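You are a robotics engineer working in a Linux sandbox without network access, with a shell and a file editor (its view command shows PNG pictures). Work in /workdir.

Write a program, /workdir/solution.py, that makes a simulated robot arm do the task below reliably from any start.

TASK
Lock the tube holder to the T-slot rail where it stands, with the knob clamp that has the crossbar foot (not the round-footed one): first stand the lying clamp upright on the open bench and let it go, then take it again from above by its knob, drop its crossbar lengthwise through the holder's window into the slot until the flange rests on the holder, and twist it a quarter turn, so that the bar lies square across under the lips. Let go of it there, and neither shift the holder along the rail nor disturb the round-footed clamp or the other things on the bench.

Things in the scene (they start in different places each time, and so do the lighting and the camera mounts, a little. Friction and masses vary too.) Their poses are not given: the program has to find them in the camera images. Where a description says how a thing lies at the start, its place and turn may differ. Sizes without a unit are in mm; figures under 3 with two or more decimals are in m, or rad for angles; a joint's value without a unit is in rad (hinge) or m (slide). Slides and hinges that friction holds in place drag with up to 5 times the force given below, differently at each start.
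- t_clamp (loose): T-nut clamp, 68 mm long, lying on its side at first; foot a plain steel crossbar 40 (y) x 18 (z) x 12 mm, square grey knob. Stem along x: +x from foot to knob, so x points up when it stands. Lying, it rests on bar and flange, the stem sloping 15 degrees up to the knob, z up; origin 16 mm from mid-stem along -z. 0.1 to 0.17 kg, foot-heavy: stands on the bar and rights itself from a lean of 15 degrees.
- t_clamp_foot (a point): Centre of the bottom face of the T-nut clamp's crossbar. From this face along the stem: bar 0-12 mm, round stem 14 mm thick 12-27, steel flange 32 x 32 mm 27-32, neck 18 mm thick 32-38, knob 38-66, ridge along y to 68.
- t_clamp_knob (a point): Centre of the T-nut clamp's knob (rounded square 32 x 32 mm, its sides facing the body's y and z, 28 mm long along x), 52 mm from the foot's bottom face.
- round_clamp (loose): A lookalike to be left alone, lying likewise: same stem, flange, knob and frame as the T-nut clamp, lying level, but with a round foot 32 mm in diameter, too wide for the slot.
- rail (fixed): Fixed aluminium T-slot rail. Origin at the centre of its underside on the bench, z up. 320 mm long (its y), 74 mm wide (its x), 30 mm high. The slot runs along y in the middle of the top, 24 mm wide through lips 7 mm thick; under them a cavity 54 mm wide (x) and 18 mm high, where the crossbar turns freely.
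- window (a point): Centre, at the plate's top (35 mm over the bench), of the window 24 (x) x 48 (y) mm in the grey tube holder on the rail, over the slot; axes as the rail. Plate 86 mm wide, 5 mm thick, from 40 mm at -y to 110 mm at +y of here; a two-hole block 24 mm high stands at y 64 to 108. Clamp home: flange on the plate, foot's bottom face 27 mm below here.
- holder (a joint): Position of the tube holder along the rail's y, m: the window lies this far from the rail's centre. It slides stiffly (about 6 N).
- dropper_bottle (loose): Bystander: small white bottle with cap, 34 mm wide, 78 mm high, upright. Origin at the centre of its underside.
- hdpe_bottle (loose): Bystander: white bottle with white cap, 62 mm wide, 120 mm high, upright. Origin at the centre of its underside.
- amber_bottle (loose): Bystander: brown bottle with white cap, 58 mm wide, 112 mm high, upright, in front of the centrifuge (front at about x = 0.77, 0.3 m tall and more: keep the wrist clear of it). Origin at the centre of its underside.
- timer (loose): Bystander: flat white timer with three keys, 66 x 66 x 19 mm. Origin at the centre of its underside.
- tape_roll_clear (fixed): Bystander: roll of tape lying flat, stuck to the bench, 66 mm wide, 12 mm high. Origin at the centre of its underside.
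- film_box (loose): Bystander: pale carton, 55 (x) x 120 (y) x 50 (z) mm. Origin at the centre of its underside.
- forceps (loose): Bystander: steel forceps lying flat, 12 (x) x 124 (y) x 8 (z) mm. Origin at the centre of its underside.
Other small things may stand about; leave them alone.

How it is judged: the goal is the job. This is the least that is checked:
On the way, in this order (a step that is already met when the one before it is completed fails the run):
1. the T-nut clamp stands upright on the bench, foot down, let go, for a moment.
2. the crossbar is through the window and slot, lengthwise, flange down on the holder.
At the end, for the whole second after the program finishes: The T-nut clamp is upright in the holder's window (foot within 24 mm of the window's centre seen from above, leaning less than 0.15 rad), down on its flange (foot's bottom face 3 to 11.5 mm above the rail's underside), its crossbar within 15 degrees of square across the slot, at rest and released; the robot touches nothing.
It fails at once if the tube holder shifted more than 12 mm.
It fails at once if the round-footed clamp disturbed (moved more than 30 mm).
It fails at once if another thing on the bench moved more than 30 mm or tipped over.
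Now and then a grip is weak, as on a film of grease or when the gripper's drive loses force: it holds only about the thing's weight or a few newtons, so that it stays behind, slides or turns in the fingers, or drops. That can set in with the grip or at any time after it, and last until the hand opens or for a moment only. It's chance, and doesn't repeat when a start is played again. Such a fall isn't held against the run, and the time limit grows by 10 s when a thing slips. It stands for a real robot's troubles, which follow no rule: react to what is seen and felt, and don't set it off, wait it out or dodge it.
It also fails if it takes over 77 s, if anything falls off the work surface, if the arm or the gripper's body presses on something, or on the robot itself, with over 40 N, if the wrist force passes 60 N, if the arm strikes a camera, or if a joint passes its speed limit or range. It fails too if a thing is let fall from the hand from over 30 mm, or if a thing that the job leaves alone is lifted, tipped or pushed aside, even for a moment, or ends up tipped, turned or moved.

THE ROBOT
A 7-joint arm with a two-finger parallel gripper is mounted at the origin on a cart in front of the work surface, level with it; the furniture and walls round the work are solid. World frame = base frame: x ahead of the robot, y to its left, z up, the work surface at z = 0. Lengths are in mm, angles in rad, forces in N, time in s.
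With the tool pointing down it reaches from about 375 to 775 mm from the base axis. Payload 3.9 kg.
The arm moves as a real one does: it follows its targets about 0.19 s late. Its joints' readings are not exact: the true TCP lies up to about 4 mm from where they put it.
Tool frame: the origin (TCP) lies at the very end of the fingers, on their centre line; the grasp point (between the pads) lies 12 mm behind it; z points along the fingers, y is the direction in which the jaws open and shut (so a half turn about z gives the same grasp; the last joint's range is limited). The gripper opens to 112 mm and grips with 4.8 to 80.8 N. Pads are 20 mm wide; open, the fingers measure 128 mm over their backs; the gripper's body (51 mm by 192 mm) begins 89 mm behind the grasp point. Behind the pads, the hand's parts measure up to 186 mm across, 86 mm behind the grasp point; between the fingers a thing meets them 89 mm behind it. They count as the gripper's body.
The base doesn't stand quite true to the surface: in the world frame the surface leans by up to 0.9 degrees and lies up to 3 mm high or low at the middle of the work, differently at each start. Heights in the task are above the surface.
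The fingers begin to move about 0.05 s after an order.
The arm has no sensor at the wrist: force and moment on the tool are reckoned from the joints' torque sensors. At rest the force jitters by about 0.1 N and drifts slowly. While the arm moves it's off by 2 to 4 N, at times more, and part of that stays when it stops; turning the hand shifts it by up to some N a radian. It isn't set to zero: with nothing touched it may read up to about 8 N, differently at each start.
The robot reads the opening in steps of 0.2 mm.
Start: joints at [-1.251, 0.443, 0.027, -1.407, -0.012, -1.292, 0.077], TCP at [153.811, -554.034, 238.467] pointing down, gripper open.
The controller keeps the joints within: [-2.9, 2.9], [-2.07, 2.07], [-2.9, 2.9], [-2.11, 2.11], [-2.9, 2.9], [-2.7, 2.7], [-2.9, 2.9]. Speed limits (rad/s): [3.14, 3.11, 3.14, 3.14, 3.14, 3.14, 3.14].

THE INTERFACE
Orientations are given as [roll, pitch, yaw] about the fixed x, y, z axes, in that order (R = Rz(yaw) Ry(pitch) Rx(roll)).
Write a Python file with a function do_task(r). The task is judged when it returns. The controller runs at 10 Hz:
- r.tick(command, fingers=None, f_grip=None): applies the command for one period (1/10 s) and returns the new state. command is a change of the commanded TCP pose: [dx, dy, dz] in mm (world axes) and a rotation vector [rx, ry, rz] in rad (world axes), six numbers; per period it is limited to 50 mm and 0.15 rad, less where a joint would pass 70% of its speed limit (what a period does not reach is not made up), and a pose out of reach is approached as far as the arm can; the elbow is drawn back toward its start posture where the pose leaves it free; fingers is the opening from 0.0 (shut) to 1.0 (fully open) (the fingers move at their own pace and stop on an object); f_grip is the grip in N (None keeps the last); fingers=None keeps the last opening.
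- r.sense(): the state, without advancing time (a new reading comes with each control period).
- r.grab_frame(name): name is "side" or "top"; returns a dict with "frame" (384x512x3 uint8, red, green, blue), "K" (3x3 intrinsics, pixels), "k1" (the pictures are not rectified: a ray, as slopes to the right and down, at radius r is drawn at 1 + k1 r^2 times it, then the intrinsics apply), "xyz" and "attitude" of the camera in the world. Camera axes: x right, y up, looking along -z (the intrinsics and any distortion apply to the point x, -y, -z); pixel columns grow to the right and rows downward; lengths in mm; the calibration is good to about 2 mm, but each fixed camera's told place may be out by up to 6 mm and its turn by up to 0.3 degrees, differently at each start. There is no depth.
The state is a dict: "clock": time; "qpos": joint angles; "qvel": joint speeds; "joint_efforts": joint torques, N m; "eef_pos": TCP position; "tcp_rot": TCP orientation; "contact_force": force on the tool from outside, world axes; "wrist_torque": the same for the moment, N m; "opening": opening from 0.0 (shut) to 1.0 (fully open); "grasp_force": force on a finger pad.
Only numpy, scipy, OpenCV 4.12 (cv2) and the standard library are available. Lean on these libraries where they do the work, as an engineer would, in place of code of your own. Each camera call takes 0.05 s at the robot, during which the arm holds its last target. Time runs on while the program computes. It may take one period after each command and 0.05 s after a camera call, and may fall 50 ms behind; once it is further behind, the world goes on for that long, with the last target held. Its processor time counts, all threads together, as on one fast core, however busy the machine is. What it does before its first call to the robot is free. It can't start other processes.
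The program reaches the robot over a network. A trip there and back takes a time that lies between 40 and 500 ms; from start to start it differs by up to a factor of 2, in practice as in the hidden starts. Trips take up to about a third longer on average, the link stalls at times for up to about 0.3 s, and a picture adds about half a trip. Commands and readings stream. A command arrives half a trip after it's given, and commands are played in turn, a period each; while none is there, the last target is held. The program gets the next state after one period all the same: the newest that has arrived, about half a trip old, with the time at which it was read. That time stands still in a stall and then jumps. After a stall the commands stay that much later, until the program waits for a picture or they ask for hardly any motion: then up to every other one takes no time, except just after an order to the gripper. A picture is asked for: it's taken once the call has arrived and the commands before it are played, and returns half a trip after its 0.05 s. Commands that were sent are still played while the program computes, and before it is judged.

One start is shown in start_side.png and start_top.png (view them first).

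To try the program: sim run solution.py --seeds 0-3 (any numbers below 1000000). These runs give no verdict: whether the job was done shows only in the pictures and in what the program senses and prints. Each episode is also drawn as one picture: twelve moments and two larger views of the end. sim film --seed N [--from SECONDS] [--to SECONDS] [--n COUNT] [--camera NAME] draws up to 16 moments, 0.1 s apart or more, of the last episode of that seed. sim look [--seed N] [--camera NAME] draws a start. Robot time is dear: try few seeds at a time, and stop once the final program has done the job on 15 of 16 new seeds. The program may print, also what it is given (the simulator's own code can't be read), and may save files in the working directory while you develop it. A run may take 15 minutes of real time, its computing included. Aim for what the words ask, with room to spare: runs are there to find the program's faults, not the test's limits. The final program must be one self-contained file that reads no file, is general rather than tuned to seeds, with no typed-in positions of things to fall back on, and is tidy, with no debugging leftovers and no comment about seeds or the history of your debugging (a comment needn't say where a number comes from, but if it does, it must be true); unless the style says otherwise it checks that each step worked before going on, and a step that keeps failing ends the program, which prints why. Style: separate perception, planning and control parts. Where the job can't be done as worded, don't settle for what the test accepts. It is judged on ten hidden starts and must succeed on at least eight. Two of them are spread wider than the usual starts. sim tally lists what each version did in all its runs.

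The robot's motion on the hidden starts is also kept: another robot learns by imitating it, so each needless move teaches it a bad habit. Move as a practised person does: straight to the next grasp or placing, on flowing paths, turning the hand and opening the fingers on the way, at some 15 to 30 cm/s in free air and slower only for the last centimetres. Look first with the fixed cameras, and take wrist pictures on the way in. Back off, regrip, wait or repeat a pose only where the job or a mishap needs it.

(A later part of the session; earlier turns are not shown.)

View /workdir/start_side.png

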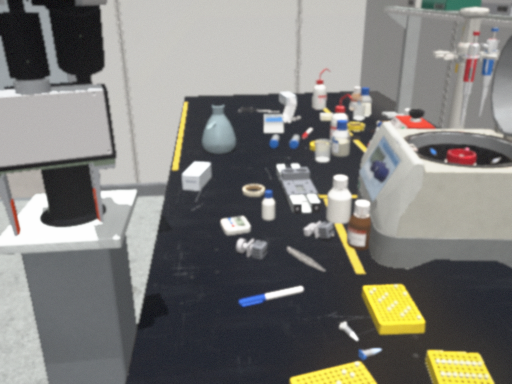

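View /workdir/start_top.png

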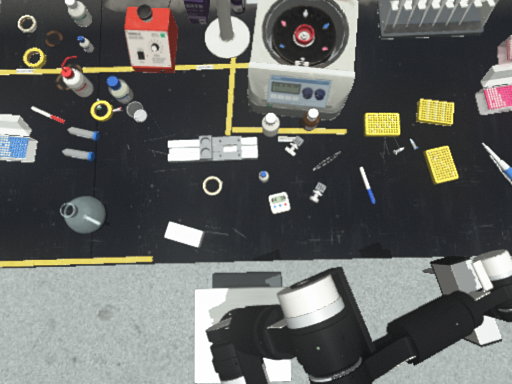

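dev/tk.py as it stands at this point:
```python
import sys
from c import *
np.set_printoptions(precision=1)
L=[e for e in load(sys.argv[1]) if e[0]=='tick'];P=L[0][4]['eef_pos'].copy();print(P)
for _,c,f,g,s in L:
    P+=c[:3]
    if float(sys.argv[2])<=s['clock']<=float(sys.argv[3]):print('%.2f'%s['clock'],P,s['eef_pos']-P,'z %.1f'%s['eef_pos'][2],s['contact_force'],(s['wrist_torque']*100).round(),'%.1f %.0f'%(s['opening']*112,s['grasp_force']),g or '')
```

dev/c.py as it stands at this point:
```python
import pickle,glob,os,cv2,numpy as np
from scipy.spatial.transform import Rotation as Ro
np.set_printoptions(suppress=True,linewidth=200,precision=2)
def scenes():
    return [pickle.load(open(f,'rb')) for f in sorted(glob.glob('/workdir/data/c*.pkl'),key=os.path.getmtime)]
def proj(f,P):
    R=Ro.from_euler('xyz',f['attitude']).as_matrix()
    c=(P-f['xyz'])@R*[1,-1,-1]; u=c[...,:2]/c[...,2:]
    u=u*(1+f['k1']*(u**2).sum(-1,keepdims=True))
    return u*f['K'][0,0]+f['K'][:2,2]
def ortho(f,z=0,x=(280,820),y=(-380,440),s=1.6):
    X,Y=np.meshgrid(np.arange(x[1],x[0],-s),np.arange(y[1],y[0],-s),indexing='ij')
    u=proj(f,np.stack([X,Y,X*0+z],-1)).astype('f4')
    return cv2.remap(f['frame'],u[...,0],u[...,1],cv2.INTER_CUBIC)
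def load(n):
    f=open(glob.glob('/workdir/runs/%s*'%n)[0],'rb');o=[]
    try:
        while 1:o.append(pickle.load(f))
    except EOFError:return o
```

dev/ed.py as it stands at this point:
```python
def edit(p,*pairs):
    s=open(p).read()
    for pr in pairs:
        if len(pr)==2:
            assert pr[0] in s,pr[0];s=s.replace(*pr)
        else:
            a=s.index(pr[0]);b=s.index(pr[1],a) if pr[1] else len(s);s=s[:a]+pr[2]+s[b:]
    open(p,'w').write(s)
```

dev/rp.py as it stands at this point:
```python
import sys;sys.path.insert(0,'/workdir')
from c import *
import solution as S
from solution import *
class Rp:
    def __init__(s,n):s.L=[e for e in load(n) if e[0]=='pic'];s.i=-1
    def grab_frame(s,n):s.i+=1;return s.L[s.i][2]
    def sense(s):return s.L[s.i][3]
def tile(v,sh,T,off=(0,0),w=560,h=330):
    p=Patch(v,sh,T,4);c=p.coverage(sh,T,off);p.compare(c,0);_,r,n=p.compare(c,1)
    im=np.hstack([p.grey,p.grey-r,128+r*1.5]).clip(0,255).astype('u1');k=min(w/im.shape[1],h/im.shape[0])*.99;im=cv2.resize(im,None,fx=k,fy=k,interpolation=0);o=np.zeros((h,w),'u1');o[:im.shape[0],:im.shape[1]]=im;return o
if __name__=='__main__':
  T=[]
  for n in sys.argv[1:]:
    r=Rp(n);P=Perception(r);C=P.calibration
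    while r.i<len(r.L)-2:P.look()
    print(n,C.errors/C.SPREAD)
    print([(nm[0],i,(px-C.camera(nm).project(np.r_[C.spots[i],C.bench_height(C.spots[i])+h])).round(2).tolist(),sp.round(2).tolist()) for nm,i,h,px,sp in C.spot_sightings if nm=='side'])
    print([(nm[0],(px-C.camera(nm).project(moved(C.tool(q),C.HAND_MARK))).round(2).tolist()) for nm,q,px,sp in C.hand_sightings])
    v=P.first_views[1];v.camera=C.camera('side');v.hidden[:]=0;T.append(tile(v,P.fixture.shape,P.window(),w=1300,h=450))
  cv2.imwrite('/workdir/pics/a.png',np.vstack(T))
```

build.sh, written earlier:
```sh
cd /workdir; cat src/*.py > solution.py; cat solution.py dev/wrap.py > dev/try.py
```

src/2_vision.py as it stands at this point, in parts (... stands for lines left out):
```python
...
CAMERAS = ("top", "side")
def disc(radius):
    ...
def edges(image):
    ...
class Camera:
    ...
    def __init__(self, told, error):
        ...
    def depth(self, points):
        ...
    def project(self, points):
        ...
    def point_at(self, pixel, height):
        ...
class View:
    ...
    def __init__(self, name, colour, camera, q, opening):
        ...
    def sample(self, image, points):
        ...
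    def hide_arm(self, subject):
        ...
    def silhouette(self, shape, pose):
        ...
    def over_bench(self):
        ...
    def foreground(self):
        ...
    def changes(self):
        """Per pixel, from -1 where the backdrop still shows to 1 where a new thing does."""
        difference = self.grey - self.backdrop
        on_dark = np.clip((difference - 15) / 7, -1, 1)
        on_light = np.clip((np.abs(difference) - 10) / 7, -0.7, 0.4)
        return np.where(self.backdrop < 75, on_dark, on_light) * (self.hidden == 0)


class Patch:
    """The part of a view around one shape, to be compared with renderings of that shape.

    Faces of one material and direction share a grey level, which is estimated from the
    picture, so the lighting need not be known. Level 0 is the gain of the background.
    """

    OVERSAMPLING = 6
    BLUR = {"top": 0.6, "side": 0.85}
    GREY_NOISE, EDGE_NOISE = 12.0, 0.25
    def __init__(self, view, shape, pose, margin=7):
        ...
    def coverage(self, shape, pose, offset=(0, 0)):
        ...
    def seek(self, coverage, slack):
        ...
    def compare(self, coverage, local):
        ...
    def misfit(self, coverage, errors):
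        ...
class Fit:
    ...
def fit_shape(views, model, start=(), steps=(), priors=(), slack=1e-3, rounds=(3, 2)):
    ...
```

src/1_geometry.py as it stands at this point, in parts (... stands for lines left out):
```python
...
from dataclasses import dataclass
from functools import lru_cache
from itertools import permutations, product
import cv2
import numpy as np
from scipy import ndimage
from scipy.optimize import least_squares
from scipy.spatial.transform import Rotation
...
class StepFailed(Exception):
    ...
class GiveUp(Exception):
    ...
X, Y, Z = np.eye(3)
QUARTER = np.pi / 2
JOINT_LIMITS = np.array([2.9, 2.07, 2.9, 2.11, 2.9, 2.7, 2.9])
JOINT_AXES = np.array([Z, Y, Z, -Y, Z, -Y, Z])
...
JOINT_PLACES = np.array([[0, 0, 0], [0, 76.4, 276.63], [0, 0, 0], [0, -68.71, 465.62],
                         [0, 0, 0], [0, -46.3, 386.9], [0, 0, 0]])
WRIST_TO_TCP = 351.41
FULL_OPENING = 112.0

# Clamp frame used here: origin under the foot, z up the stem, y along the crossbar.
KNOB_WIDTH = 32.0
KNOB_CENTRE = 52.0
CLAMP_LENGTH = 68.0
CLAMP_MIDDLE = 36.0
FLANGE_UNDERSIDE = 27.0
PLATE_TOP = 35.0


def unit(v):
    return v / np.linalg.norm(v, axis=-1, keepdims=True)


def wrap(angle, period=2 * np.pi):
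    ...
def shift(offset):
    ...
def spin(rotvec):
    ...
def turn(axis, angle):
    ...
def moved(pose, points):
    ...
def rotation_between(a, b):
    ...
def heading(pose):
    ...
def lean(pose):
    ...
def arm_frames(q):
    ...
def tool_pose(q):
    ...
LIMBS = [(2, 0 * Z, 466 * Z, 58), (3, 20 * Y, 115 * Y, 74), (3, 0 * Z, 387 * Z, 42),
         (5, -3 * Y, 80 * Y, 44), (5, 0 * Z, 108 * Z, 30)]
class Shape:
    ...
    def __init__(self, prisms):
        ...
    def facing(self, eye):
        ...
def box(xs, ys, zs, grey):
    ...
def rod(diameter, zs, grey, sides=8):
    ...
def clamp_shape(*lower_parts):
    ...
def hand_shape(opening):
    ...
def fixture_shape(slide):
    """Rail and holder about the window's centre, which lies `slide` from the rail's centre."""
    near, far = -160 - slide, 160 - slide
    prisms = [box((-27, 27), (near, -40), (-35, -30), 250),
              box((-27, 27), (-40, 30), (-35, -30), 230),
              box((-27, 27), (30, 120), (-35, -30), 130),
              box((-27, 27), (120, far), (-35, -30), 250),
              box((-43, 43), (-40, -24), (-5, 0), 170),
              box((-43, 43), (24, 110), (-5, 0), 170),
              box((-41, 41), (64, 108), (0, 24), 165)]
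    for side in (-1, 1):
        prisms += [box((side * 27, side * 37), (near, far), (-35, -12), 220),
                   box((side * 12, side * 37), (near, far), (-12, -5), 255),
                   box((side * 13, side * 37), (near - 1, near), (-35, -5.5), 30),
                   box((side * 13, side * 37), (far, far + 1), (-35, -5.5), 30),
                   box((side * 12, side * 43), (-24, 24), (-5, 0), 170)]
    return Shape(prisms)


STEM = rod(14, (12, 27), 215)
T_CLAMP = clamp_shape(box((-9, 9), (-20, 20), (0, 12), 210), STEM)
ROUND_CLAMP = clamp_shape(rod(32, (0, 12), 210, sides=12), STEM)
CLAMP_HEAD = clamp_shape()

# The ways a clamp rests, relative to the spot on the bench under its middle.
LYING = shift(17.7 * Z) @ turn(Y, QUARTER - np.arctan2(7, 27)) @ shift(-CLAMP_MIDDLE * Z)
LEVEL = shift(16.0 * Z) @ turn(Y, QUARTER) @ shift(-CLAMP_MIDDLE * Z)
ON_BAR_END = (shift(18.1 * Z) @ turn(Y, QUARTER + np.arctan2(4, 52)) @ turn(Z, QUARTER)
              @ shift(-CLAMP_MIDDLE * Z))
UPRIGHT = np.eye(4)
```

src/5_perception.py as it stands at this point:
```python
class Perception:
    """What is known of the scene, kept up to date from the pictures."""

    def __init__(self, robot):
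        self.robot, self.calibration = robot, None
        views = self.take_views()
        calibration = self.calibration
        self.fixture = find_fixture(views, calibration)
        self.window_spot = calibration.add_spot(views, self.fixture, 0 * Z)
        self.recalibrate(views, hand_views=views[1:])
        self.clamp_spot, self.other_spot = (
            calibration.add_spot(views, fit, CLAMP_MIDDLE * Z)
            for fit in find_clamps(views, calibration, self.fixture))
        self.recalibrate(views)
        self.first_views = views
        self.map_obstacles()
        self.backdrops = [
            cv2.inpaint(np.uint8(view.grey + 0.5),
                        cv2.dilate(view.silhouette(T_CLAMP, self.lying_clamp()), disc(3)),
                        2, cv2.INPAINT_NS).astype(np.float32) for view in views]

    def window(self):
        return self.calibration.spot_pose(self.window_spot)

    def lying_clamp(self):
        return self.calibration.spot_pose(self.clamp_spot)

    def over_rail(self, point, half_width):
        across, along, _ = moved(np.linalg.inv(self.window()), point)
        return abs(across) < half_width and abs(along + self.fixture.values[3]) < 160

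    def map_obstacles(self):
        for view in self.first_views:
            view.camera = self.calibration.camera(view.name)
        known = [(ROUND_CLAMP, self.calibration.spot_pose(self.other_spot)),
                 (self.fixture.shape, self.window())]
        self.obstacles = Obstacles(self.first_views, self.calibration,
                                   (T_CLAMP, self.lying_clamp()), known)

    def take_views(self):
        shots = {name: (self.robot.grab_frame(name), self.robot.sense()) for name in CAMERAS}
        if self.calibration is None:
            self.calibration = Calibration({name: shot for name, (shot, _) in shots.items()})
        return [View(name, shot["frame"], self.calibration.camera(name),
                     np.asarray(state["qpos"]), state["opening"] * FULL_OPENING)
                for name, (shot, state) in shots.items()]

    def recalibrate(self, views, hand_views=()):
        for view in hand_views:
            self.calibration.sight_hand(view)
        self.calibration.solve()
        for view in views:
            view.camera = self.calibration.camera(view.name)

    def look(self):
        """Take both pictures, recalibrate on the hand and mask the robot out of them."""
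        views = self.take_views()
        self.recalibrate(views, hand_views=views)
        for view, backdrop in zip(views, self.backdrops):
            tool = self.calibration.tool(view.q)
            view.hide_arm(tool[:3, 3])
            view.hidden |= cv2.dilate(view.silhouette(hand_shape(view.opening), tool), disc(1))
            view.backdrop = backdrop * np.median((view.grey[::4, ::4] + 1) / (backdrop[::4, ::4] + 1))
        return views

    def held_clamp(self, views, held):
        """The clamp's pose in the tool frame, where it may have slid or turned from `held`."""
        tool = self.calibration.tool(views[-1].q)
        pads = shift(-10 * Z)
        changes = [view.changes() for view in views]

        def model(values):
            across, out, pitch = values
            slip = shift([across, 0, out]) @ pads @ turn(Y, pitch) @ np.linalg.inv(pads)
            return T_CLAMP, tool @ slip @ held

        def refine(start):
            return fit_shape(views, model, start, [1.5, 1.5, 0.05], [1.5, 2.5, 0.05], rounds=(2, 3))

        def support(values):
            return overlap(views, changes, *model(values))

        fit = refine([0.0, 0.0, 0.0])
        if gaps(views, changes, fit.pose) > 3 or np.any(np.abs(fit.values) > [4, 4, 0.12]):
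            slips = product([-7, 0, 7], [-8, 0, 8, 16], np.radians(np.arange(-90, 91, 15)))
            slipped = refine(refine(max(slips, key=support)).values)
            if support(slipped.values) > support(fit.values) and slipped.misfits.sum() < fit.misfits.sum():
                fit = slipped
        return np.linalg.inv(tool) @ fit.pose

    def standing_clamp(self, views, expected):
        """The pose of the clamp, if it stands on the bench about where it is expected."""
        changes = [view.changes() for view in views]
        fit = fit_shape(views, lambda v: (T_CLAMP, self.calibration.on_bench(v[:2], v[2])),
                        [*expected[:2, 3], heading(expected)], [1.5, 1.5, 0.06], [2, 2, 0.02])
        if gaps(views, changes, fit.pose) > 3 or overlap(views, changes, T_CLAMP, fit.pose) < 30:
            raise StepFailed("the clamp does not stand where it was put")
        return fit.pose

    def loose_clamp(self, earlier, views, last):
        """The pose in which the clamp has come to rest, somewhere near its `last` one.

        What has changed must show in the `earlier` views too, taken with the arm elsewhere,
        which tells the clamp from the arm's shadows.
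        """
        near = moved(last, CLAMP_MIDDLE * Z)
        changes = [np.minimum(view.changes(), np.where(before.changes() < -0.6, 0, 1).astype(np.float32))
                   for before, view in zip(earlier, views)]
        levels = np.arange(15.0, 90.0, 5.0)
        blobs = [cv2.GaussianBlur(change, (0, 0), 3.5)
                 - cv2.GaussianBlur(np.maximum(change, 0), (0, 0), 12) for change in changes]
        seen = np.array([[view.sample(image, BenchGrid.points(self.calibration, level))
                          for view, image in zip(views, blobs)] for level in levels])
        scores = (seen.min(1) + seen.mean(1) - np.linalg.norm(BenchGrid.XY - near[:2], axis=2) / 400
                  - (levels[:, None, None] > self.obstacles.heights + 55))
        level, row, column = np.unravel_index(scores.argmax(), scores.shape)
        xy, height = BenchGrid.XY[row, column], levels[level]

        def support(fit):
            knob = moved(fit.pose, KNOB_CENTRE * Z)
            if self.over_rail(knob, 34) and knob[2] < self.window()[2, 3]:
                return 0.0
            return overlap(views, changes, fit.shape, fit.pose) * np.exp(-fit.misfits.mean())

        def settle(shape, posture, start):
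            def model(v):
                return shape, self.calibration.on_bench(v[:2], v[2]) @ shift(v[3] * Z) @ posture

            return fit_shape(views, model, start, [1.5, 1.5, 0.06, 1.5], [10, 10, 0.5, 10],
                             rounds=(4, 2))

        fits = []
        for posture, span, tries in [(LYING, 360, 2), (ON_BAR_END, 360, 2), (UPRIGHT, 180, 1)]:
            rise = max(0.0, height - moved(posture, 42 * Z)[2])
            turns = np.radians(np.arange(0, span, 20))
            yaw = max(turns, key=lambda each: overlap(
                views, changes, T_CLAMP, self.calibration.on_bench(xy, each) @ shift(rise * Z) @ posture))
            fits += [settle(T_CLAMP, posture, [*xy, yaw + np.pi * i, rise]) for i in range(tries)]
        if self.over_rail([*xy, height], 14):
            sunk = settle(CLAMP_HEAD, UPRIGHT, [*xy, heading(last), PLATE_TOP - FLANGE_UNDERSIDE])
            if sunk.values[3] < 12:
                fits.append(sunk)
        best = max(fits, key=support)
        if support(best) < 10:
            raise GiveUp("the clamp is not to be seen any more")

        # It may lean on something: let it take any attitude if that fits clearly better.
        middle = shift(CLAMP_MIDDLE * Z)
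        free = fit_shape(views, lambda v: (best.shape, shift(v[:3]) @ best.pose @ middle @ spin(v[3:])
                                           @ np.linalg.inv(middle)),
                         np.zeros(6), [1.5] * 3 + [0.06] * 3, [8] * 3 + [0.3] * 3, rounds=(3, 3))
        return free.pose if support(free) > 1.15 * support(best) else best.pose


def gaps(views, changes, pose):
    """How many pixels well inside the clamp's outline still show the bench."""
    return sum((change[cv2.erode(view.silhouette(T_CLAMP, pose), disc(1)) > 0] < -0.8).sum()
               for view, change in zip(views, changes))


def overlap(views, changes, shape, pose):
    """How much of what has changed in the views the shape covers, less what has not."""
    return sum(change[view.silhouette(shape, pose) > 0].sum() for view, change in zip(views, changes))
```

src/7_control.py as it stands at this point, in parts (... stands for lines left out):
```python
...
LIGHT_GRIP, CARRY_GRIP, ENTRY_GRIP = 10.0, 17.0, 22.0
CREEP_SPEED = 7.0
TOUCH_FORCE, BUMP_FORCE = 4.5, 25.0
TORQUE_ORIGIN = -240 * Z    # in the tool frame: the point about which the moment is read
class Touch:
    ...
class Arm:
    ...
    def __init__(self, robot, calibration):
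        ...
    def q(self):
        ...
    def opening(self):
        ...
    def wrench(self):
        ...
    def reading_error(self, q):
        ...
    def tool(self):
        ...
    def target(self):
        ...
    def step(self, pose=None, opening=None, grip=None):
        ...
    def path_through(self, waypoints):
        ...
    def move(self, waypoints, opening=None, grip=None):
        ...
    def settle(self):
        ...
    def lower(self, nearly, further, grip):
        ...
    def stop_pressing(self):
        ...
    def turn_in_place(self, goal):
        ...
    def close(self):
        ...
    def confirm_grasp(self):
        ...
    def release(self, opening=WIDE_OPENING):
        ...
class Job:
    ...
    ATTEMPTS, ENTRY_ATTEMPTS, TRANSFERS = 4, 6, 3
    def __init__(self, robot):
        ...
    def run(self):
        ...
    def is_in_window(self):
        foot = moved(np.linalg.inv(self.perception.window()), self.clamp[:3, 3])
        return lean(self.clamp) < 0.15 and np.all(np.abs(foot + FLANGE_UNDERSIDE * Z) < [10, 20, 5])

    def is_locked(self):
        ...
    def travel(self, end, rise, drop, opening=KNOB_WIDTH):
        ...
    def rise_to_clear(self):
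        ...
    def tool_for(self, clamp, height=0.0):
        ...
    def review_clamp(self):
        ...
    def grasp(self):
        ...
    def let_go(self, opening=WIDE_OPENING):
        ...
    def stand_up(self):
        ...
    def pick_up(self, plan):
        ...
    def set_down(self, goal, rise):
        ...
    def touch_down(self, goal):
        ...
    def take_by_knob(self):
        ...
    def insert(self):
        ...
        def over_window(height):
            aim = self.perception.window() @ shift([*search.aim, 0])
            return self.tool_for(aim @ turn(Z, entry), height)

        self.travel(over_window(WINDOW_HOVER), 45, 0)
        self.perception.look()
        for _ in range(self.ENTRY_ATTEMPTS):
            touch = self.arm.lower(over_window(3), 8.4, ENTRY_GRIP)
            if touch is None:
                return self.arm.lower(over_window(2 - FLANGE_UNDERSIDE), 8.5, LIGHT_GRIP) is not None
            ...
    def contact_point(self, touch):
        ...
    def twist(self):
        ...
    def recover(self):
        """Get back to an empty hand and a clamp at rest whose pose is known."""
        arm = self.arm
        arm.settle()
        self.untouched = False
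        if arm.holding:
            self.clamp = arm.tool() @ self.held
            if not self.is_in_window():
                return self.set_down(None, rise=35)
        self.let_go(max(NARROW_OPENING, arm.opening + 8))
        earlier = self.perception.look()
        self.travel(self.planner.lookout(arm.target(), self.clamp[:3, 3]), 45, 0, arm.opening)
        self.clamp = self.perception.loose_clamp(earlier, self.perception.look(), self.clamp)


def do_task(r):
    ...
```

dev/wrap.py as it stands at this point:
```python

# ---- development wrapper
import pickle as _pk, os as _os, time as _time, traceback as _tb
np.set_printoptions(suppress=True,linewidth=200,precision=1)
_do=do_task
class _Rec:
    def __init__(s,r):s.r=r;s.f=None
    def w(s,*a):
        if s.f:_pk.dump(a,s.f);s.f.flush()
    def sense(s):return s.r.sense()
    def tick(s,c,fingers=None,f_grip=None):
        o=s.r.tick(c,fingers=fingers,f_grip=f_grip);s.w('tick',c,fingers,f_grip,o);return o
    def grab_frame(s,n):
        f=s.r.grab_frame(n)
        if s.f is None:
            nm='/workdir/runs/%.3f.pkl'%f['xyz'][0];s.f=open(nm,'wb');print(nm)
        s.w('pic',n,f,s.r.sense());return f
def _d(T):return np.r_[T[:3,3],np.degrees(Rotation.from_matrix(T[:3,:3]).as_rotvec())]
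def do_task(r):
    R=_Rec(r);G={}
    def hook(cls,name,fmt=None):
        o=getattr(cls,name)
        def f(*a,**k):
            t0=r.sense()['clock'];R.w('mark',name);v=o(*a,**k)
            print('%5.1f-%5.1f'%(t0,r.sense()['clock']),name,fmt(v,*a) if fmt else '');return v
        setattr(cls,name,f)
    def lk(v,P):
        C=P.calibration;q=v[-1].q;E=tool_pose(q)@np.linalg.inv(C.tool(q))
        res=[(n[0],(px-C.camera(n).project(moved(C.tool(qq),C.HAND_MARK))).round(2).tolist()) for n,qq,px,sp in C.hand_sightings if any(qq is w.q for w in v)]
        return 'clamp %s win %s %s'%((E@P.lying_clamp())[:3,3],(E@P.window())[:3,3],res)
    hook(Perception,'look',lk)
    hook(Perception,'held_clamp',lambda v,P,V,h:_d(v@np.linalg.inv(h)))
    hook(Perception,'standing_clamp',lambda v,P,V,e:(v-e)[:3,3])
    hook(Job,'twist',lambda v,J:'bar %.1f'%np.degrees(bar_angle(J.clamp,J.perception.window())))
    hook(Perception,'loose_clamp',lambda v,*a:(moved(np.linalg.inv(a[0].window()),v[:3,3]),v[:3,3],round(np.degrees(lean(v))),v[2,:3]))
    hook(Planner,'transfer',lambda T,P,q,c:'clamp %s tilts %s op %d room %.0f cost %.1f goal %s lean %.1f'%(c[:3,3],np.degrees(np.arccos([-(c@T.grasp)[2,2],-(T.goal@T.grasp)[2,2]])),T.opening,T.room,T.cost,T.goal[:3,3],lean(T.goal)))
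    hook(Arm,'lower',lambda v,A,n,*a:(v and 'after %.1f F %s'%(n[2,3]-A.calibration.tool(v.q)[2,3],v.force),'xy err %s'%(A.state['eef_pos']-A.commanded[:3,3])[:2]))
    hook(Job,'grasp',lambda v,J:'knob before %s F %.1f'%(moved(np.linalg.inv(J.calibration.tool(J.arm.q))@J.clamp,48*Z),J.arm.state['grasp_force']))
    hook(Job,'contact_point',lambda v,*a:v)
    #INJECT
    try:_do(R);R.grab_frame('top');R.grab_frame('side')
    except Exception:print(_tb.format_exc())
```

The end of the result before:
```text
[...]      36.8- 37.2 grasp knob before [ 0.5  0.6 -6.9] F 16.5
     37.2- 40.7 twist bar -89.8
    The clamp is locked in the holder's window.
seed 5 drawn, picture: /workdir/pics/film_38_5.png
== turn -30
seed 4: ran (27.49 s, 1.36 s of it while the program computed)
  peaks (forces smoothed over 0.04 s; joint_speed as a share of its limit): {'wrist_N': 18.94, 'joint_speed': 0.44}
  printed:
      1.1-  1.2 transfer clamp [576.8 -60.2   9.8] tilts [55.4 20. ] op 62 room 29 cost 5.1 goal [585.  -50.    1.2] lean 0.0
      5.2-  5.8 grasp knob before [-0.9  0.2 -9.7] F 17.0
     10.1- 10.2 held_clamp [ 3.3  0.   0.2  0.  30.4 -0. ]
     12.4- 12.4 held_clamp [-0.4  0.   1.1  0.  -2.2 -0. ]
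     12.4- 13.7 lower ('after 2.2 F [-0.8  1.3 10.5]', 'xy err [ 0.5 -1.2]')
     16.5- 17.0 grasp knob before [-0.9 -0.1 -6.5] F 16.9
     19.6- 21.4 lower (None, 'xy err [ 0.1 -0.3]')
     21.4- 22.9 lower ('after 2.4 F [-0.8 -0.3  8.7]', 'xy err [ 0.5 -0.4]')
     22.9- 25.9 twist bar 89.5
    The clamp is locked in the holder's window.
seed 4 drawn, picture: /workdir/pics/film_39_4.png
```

```bash
cd /workdir; python3 dev/tk.py f2 22.6 27.5 | awk 'NR%2'; python3 dev/tk.py f5 26.9 28.4;  python3 - <<'E'
import sys;sys.path.insert(0,'dev')
from c import *
rows=[]
for n,c,ts in(('f2',[660,130,50],(20.5,30.3)),('f3',[630,30,50],(20.6,28.7)),('f5',[540,150,40],(19.8,34.3))):
  L=[e for e in load(n) if e[0]=='pic'];T=[]
  for e in [e for t in ts for e in L if abs(e[3]['clock']-t+.1)<.3]:
    f=e[2];u=proj(f,np.array(c) if abs(e[3]['clock']-28.6)>.5 else e[3]['eef_pos']);T.append(cv2.resize(cv2.getRectSubPix(f['frame'],(60,60),(round(u[0])+.5,round(u[1])+.5)),None,fx=7,fy=7,interpolation=cv2.INTER_CUBIC))
  rows.append(np.hstack(T))
cv2.imwrite('pics/a.png',np.vstack(rows)[...,::-1])
E
```

View /workdir/pics/a.png

```text
[ 153.9 -554.   238.1]
22.79 [665.5 128.9  56.8] [-0.3  0.3  8.9] z 65.7 [-0.5 -1.  -1.9] [  3. -13.   9.] 62.0 0 
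22.99 [665.5 128.9  56.8] [1.5 1.  3.1] z 59.9 [-0.7 -0.6 -1.8] [ -0. -11.   5.] 62.0 0 
23.19 [665.5 128.9  56.8] [0.3 0.3 0.3] z 57.2 [-1.  -1.4 -1. ] [  4. -11.  11.] 62.0 0 
23.39 [665.5 128.9  56.8] [-0.6 -0.1 -1.5] z 55.3 [-1.4 -0.6 -1.2] [  0. -14.   7.] 53.3 0 
23.59 [665.5 128.9  56.8] [-0.9 -0.3 -2.7] z 54.1 [-2.1 -1.   2.8] [5. 8. 9.] 32.9 17 
23.79 [665.5 129.   57. ] [-1.  -0.2 -1.7] z 55.3 [-2.5 -1.7 -1.8] [ 3. -9. 15.] 33.2 10 
23.99 [665.6 129.   57. ] [-0.3 -0.1 -0.2] z 56.8 [-0.3 -0.1 -2.9] [ -4. -14.   0.] 33.2 10 
24.19 [665.6 129.   57.1] [-0.2 -0.  -0.1] z 57.0 [ 2.2 -0.5 -3.9] [  7. -42.   4.] 33.2 10 
24.39 [665.6 129.1  57.2] [1.7 1.  0.3] z 57.5 [ 5.2 -0.3 -5.1] [  52. -140.    9.] 32.9 10 
24.59 [665.7 129.2  57.3] [3.4 1.5 1.1] z 58.4 [ 8.2  2.2 -2.8] [  74. -204.  -11.] 32.4 10 
24.78 [665.8 129.2  57.4] [5.2 2.1 2.1] z 59.5 [ 9.5  2.2 -1.7] [  78. -278.  -37.] 32.9 10 
24.99 [665.8 129.3  57.5] [9.5 1.2 4.5] z 62.1 [16.9  2.4 12.4] [  85. -389.  -24.] 16.1 9 
25.19 [665.8 129.3  57.5] [10.4  0.8  6.1] z 63.7 [13.8  0.5  9.6] [  46. -325.  -19.] 7.6 14 
25.39 [665.8 129.3  57.5] [10.5  1.   6.4] z 63.9 [12.9  1.4 11.1] [  63. -324.  -26.] 7.1 15 
25.58 [665.8 129.3  57.5] [10.3 -0.4  6.3] z 63.8 [14.   2.8 13.3] [  92. -338.  -26.] 6.9 15 
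25.78 [665.8 129.3  57.5] [ 9.7 -0.8  6.5] z 64.0 [16.3  4.  11.4] [ 115. -388.  -27.] 6.9 15 
25.99 [665.8 129.3  57.5] [ 9.1 -0.6  6.9] z 64.5 [16.4  4.   6.9] [ 116. -372.  -21.] 6.6 14 
26.19 [665.8 129.3  57.5] [ 8.6 -0.6  7.4] z 65.0 [14.1  1.6  5.7] [  64. -322.  -16.] 7.1 8 
26.37 [665.8 129.3  57.5] [ 7.3 -3.9  7.3] z 64.8 [ 5.7 -3.7  4.5] [ -43. -169.  -21.] 25.8 5 
26.59 [665.8 129.3  57.5] [ 5.2 -2.9  6.9] z 64.5 [ 4.2 -2.8  1.8] [  19. -142.  -21.] 45.5 3 
27.20 [665.8 129.3  66.7] [ 5.5 -2.3 -2.8] z 64.0 [ 5.1 -3.2  1.7] [  25. -159.  -21.] 45.5 3 
27.41 [661.  132.2  86.7] [  8.   -5.  -20.5] z 66.2 [ 5.5 -0.9 -3.7] [  48. -161.  -24.] 45.5 3 
[ 153.9 -554.   238.1]
26.97 [543.7 185.5  57.2] [-0.4 -0.1  2.4] z 59.6 [ 0.5 -6.1 -2.2] [-186.  -20.  117.] 32.0 10 10.0
27.07 [543.7 185.5  56.5] [-0.2 -0.1  2. ] z 58.5 [ 1.6 -6.7 -2.4] [-201.  -60.  135.] 32.0 10 
27.17 [543.7 185.5  55.8] [-0.  -0.   2.1] z 57.9 [ 1.6 -6.4 -2.4] [-191.  -66.  130.] 32.0 10 
27.27 [543.7 185.5  55.1] [-0.   0.   2.1] z 57.3 [ 0.7 -6.7 -2.1] [-210.  -31.  133.] 32.0 10 
27.36 [543.7 185.5  54.4] [-0.  -0.   2.2] z 56.6 [ 0.9 -6.6 -1.9] [-211.  -32.  134.] 32.0 10 
27.47 [543.7 185.5  53.7] [-0.1 -0.   2. ] z 55.8 [ 0.9 -6.9 -1.9] [-212.  -34.  135.] 32.0 10 
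27.56 [543.7 185.5  53. ] [-0.1  0.   2.1] z 55.1 [ 0.9 -6.7 -1.9] [-205.  -35.  130.] 32.0 10 
27.66 [543.7 185.5  52.3] [-0.1 -0.   2. ] z 54.4 [ 0.5 -6.8 -1.7] [-213.  -19.  131.] 32.0 10 
27.76 [543.7 185.5  51.6] [-0.1 -0.   2. ] z 53.7 [ 0.7 -7.1 -2.2] [-214.  -32.  135.] 32.0 10 
27.87 [543.7 185.5  50.9] [-0.1 -0.   2. ] z 52.9 [ 0.4 -7.4 -2.5] [-226.  -28.  141.] 32.0 10 
27.97 [543.7 185.5  50.2] [-0.1  0.   2. ] z 52.2 [ 0.8 -7.2 -2. ] [-220.  -31.  138.] 32.0 10 
28.06 [543.7 185.5  49.5] [-0.1 -0.   2. ] z 51.6 [ 0.4 -7.1 -2.1] [-218.  -25.  136.] 32.0 10 
28.16 [543.7 185.5  48.8] [-0.1  0.   2.1] z 50.9 [ 0.  -6.8 -1.5] [-204.  -29.  132.] 32.0 10 
28.26 [543.7 185.5  48.9] [-0.1 -0.   1.8] z 50.7 [-1.1 -7.2  3.5] [-214.  -13.  137.] 32.0 10 10.0
28.37 [543.8 185.6  48.9] [0.3 0.  1.5] z 50.5 [-1.4 -7.5  7. ] [-219.   -2.  128.] 32.0 10
```

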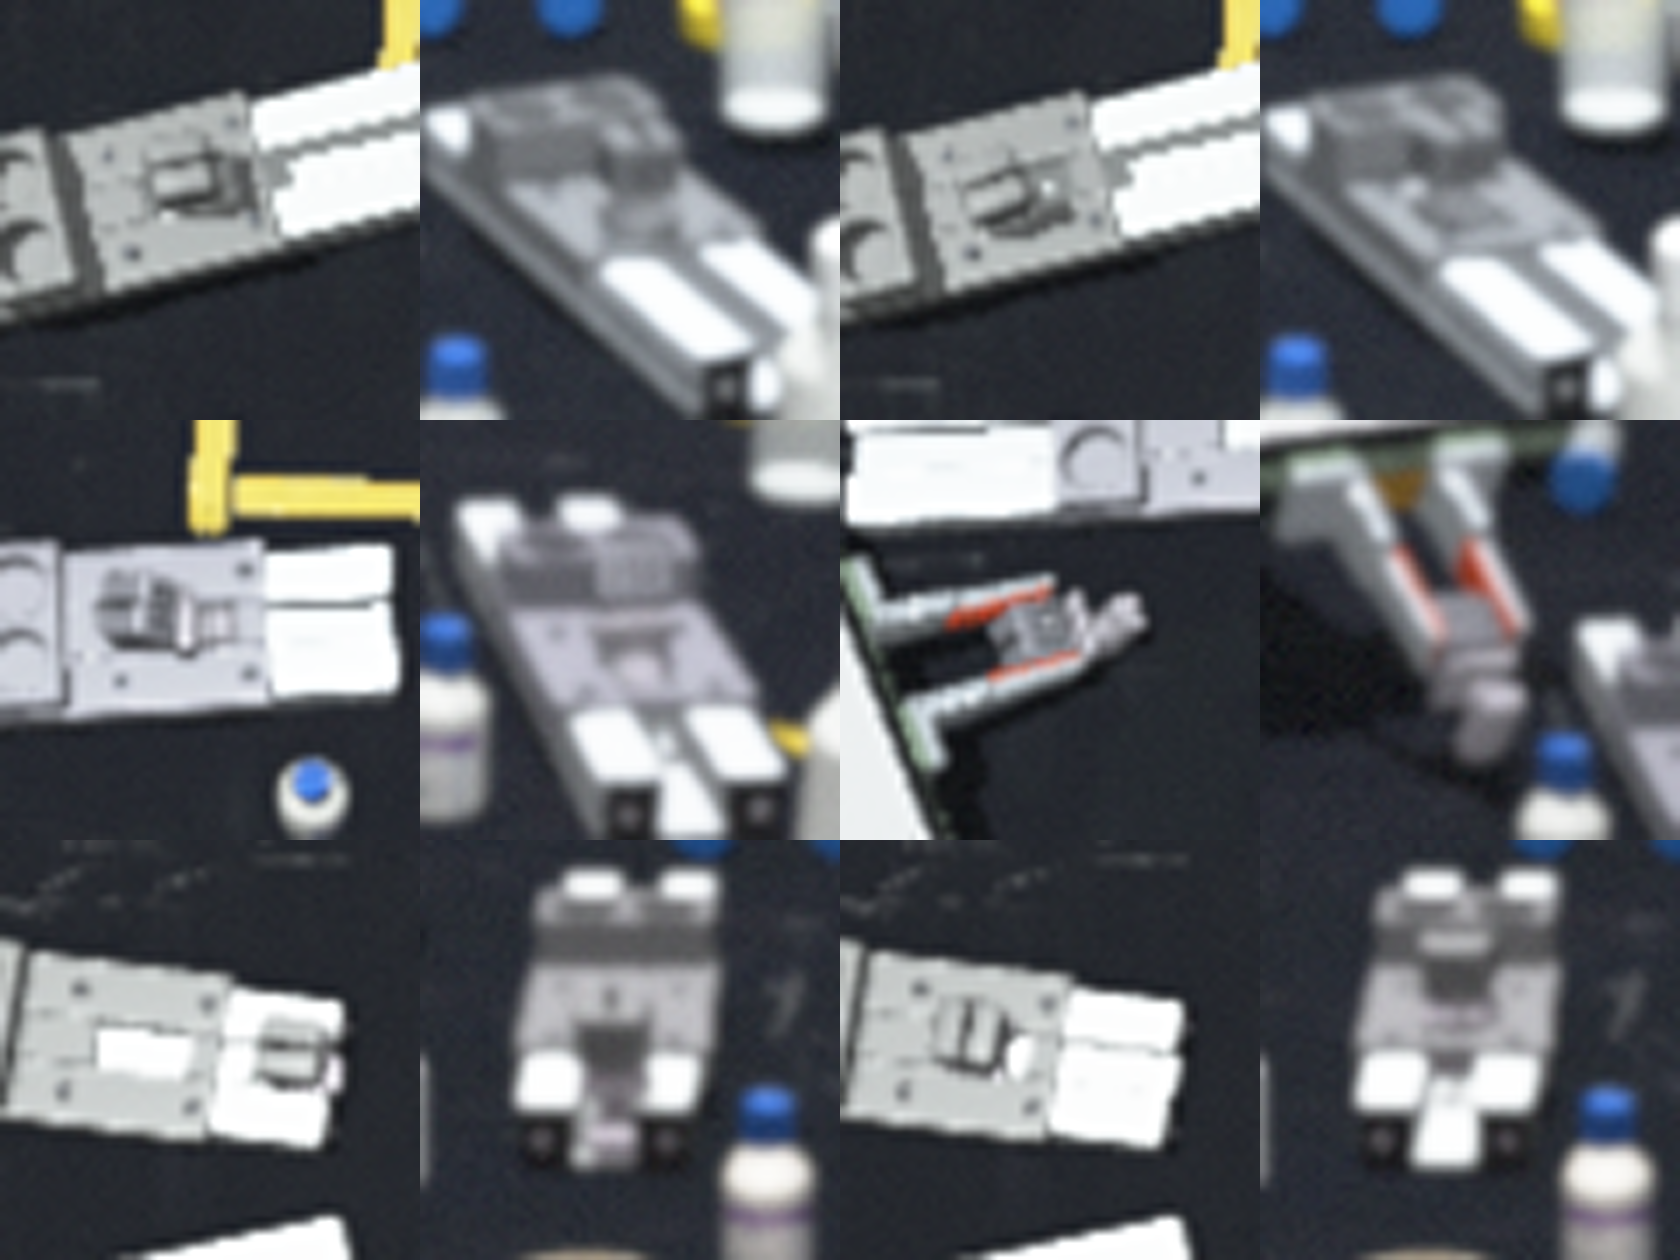

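```bash
cd /workdir; python3 - <<'E'
import sys;sys.path.insert(0,'dev')
from ed import edit
edit('src/2_vision.py',('''\n\nclass Patch:''','''
    def evidence(self, levels):
        """Per pixel and grey level, the log odds of a face of that level against the backdrop."""
        def bell(deviation, width):
            return np.exp(-0.5 * (deviation / width) ** 2) / (2.5 * width)

        noise = 4 + 0.15 * np.hypot(*np.gradient(self.backdrop))
        shaded = (self.grey > 0.4 * self.backdrop) & (self.grey < self.backdrop)
        as_backdrop = 0.8 * bell(self.grey - self.backdrop, noise) + 0.3 * shaded / (self.backdrop + 1)
        as_face = bell(np.arange(256)[:, None] - levels, 0.2 * levels)[np.uint8(self.grey)]
        odds = np.log((as_face + 2e-3) / (as_backdrop[..., None] + 1e-3))
        return np.float32(odds * (self.hidden == 0)[..., None])


class Patch:'''))
edit('src/1_geometry.py',("UPRIGHT = np.eye(4)\n","""BAR_IN_SLOT = shift(17.0 * Z) @ turn(Y, 1.2) @ turn(Z, QUARTER) @ shift(-CLAMP_MIDDLE * Z)
UPRIGHT = np.eye(4)
"""),("PLATE_TOP = 35.0","RAIL_TOP, PLATE_TOP = 30.0, 35.0"))
edit('src/5_perception.py',
("    def over_rail","    def map_obstacles",""),
("\n    def loose_clamp","def gaps",'''

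class DroppedClampSearch:
    """Finds the clamp in whichever way, and on whatever, it has come to rest.

    What has changed must show in the `earlier` views too, taken with the arm elsewhere,
    which tells the clamp from the arm's shadows.
    """

    GREYS = np.array([70.0, 90, 115, 150, 195])
    SUPPORTS = np.array([0, 12, 19, RAIL_TOP, PLATE_TOP, 50, 59])  # bench, tape, timer, ..., block
    SPAN = 90.0

    def __init__(self, perception, earlier, views):
        self.perception, self.calibration, self.views = perception, perception.calibration, views
        self.odds = [np.minimum(view.evidence(self.GREYS),
                                np.where(before.changes() < -0.6, 0, 9)[..., None], dtype=np.float32)
                     for before, view in zip(earlier, views)]

    def find(self, last, sunk_yaw):
        """The clamp's pose near its `last` one; `sunk_yaw` is its turn should it be in the slot."""
        centre = self.blob(moved(last, CLAMP_MIDDLE * Z))
        steps = np.arange(-self.SPAN / 2, self.SPAN / 2, 2.0)
        xy = centre + np.dstack(np.meshgrid(steps, steps)).reshape(-1, 2)
        window = self.perception.window()
        across, along = ((xy - window[:2, 3]) @ window[:2, :2]).T
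        on_rail = (np.abs(across) < 37) & (np.abs(along + self.perception.fixture.values[3]) < 160)
        on_plate = on_rail & (along > -40) & (along < 110)
        lowest = np.where(on_plate, PLATE_TOP, RAIL_TOP * on_rail)
        highest = cv2.dilate(self.perception.obstacles.heights, disc(4))[BenchGrid.cells(xy)] + 3
        rests = np.vstack([np.insert(xy[(lowest <= z) & (z <= highest)], 2, z, axis=1)
                           for z in self.SUPPORTS])
        slot = np.c_[xy, lowest][on_rail & (np.abs(across) < 5)]
        sunk = np.c_[slot[:, :2], np.maximum(slot[:, 2] - FLANGE_UNDERSIDE, 5)]

        any_turn = np.radians(np.arange(0, 360, 20))
        kept_turn = heading(last) + np.radians(np.arange(-30, 31, 15))
        ways = [(T_CLAMP, LYING, any_turn, rests), (T_CLAMP, ON_BAR_END, any_turn, rests),
                (T_CLAMP, UPRIGHT, kept_turn, rests),
                (T_CLAMP, UPRIGHT, kept_turn + QUARTER, rests[rests[:, 2] == 0]),
                (T_CLAMP, BAR_IN_SLOT, heading(window) + np.array([-QUARTER, QUARTER]), slot),
                (CLAMP_HEAD, UPRIGHT, [sunk_yaw], sunk)]
        best = max((self.refine(shape, posture, self.match(shape, posture, yaws, places))
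                    for shape, posture, yaws, places in ways if len(places)), key=self.support)
        if self.support(best) < 10:
            raise GiveUp("the clamp is not to be seen any more")
        if lean(best.pose) < 0.2:
            return best.pose

        # It may lean on something: let it take any attitude if that fits clearly better.
        def model(values):
            attitude = shift(CLAMP_MIDDLE * Z) @ spin(values[3:]) @ shift(-CLAMP_MIDDLE * Z)
            return T_CLAMP, shift(values[:3]) @ best.pose @ attitude

        free = fit_shape(self.views, model, np.zeros(6), [1.5] * 3 + [0.06] * 3, [8] * 3 + [0.3] * 3)
        return free.pose if self.support(free) > 1.1 * self.support(best) else best.pose

    def blob(self, near):
        """Where on the bench both views show a new thing of the clamp's size."""
        images = [odds.max(2) for odds in self.odds]
        images = [cv2.GaussianBlur(image, (0, 0), 3.5) - cv2.GaussianBlur(image.clip(0), (0, 0), 12)
                  for image in images]
        seen = np.array([[view.sample(image, BenchGrid.points(self.calibration, level))
                          for view, image in zip(self.views, images)] for level in range(15, 90, 10)])
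        scores = (seen.min(1) + seen.mean(1)).max(0) - np.linalg.norm(BenchGrid.XY - near[:2], axis=2) / 200
        return BenchGrid.XY.reshape(-1, 2)[scores.argmax()]

    def template(self, view, shape, pose):
        """The shape's coverage of a patch, by grey level."""
        patch = Patch(view, shape, pose, margin=2)
        nearest = np.abs(patch.expected[1:, None] - self.GREYS).argmin(1)
        return patch, patch.coverage(shape, pose)[..., 1:] @ np.eye(len(self.GREYS), dtype="f")[nearest]

    def support(self, fit):
        templates = [self.template(view, fit.shape, fit.pose) for view in self.views]
        return sum((odds[patch.area] * shares).sum() for odds, (patch, shares) in zip(self.odds, templates))

    def match(self, shape, posture, yaws, places):
        """The best (x, y, height, yaw) among the places (x, y, height) and turns."""
        middle = places.mean(0)
        points = np.c_[places[:, :2], self.calibration.bench_height(places[:, :2]) + places[:, 2]]
        scores = np.zeros((len(yaws), len(places)))
        for view, odds in zip(self.views, self.odds):
            shifts = view.camera.project(points + 30 * Z) - view.camera.project(points.mean(0) + 30 * Z)
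            reach = int(np.abs(shifts).max()) + 2
            padded = np.pad(odds, [(reach, reach), (reach, reach), (0, 0)])
            for row, yaw in zip(scores, yaws):
                patch, shares = self.template(view, shape, self.resting([*middle, yaw]) @ posture)
                around = tuple(slice(span.start, span.stop + 2 * reach) for span in patch.area)
                sums = sum(cv2.matchTemplate(padded[around][..., i], shares[..., i], cv2.TM_CCORR)
                           for i in range(len(self.GREYS)))
                row += ndimage.map_coordinates(sums, (shifts + reach).T[::-1], order=1)
        turn_index, place_index = np.unravel_index(scores.argmax(), scores.shape)
        return [*places[place_index], yaws[turn_index]]

    def resting(self, values):
        return self.calibration.on_bench(values[:2], values[3]) @ shift(values[2] * Z)

    def refine(self, shape, posture, start):
        return fit_shape(self.views, lambda values: (shape, self.resting(values) @ posture), start,
                         [1.5, 1.5, 1.5, 0.06], [2, 2, 0.2, 0.01 if shape is CLAMP_HEAD else 0.2])


'''))
edit('src/7_control.py',
("        self.clamp = self.perception.loose_clamp(earlier, self.perception.look(), self.clamp)\n",'''        search = DroppedClampSearch(self.perception, earlier, self.perception.look())
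        sunk_yaw = heading(self.clamp if self.is_in_window() else self.perception.window())
        self.clamp = search.find(self.clamp, sunk_yaw)
'''),("FLANGE_UNDERSIDE), 8.5,","FLANGE_UNDERSIDE), 10,"),("< [10, 20, 5]","< [10, 20, 10]"))
edit('dev/wrap.py',("hook(Perception,'loose_clamp'","hook(DroppedClampSearch,'find'"),("a[0].window()),v[:3,3]),","a[0].perception.window()),v[:3,3]),'bar %.0f'%np.degrees(bar_angle(v,a[0].perception.window())),"))
E
sh dev/build.sh
cat > dev/dr.py <<'E'
from rp import *
import time
np.set_printoptions(precision=1)
orf=DroppedClampSearch.refine;SS=[]
def rf(s,*a):
    f=orf(s,*a);SS.append(round(s.support(f)));return f
DroppedClampSearch.refine=rf
rows=[]
for n,ts in(('f2',(20.5,30.3)),('f3',(20.6,)),('f5',(19.8,34.3)),('d1',(9.9,)),('260.618',(10.3,))):
    r=Rp(n);P=Perception(r);V=None
    while r.i<len(r.L)-2:
        E,V=V,P.look()
        if any(abs(r.sense()['clock']-t+.1)<.3 for t in ts):
            W=P.window();last=shift(tool_pose(E[0].q)[:3,3])@turn(Z,heading(W));t=time.time();SS.clear()
            c=DroppedClampSearch(P,E,V).find(last,heading(W))
            print(n,moved(np.linalg.inv(W),c[:3,3]),round(np.degrees(lean(c))),round(np.degrees(bar_angle(c,W))),SS,round(time.time()-t,2))
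            for v in V:
                u=np.round(v.camera.project(moved(c,36*Z)))+.5;im=cv2.resize(cv2.getRectSubPix(v.colour,(50,50),tuple(u)),None,fx=8,fy=8,interpolation=cv2.INTER_CUBIC)
                px=((v.camera.project(moved(c,T_CLAMP.corners))-u+25)*8).astype('i4');m=np.zeros(im.shape[:2],'u1')
                for f in T_CLAMP.faces:cv2.fillConvexPoly(m,px[f],1)
                cv2.drawContours(im,cv2.findContours(m,1,1)[0],-1,(255,0,0),1);rows.append(im)
rows+=[rows[0]*0]*2
cv2.imwrite('/workdir/pics/a.png',np.vstack([np.hstack(rows[i:i+4]) for i in range(0,16,4)])[...,::-1])
E
export OPENBLAS_NUM_THREADS=1; python3 dev/dr.py
```

View /workdir/pics/a.png

```text
f2 [ -0.7  -1.2 -27.1] 1 0 [190, 213, 57, -552, 124, 283] 0.29
f2 [ -6.5  14.  -27.1] 1 0 [68, 142, -23, -545, 38, 223] 0.29
f3 [ -7.4 -22.5  20.8] 94 -6 [260, 306, -43, -437, 255, 193] 0.33
f5 [  3.4 -79.5 -30.4] 1 0 [82, 118, 154, 219, 76, 252] 0.3
f5 [  0.7   2.3 -27.5] 1 0 [49, 57, -70, -696, 54, 272] 0.28
d1 [-100.2 -425.3  -26.1] 75 -67 [1421, 1075, 411, 378] 0.29
260.618 [-121.2 -356.4  -26.1] 75 -80 [856, 684, 145, 143] 0.28
```

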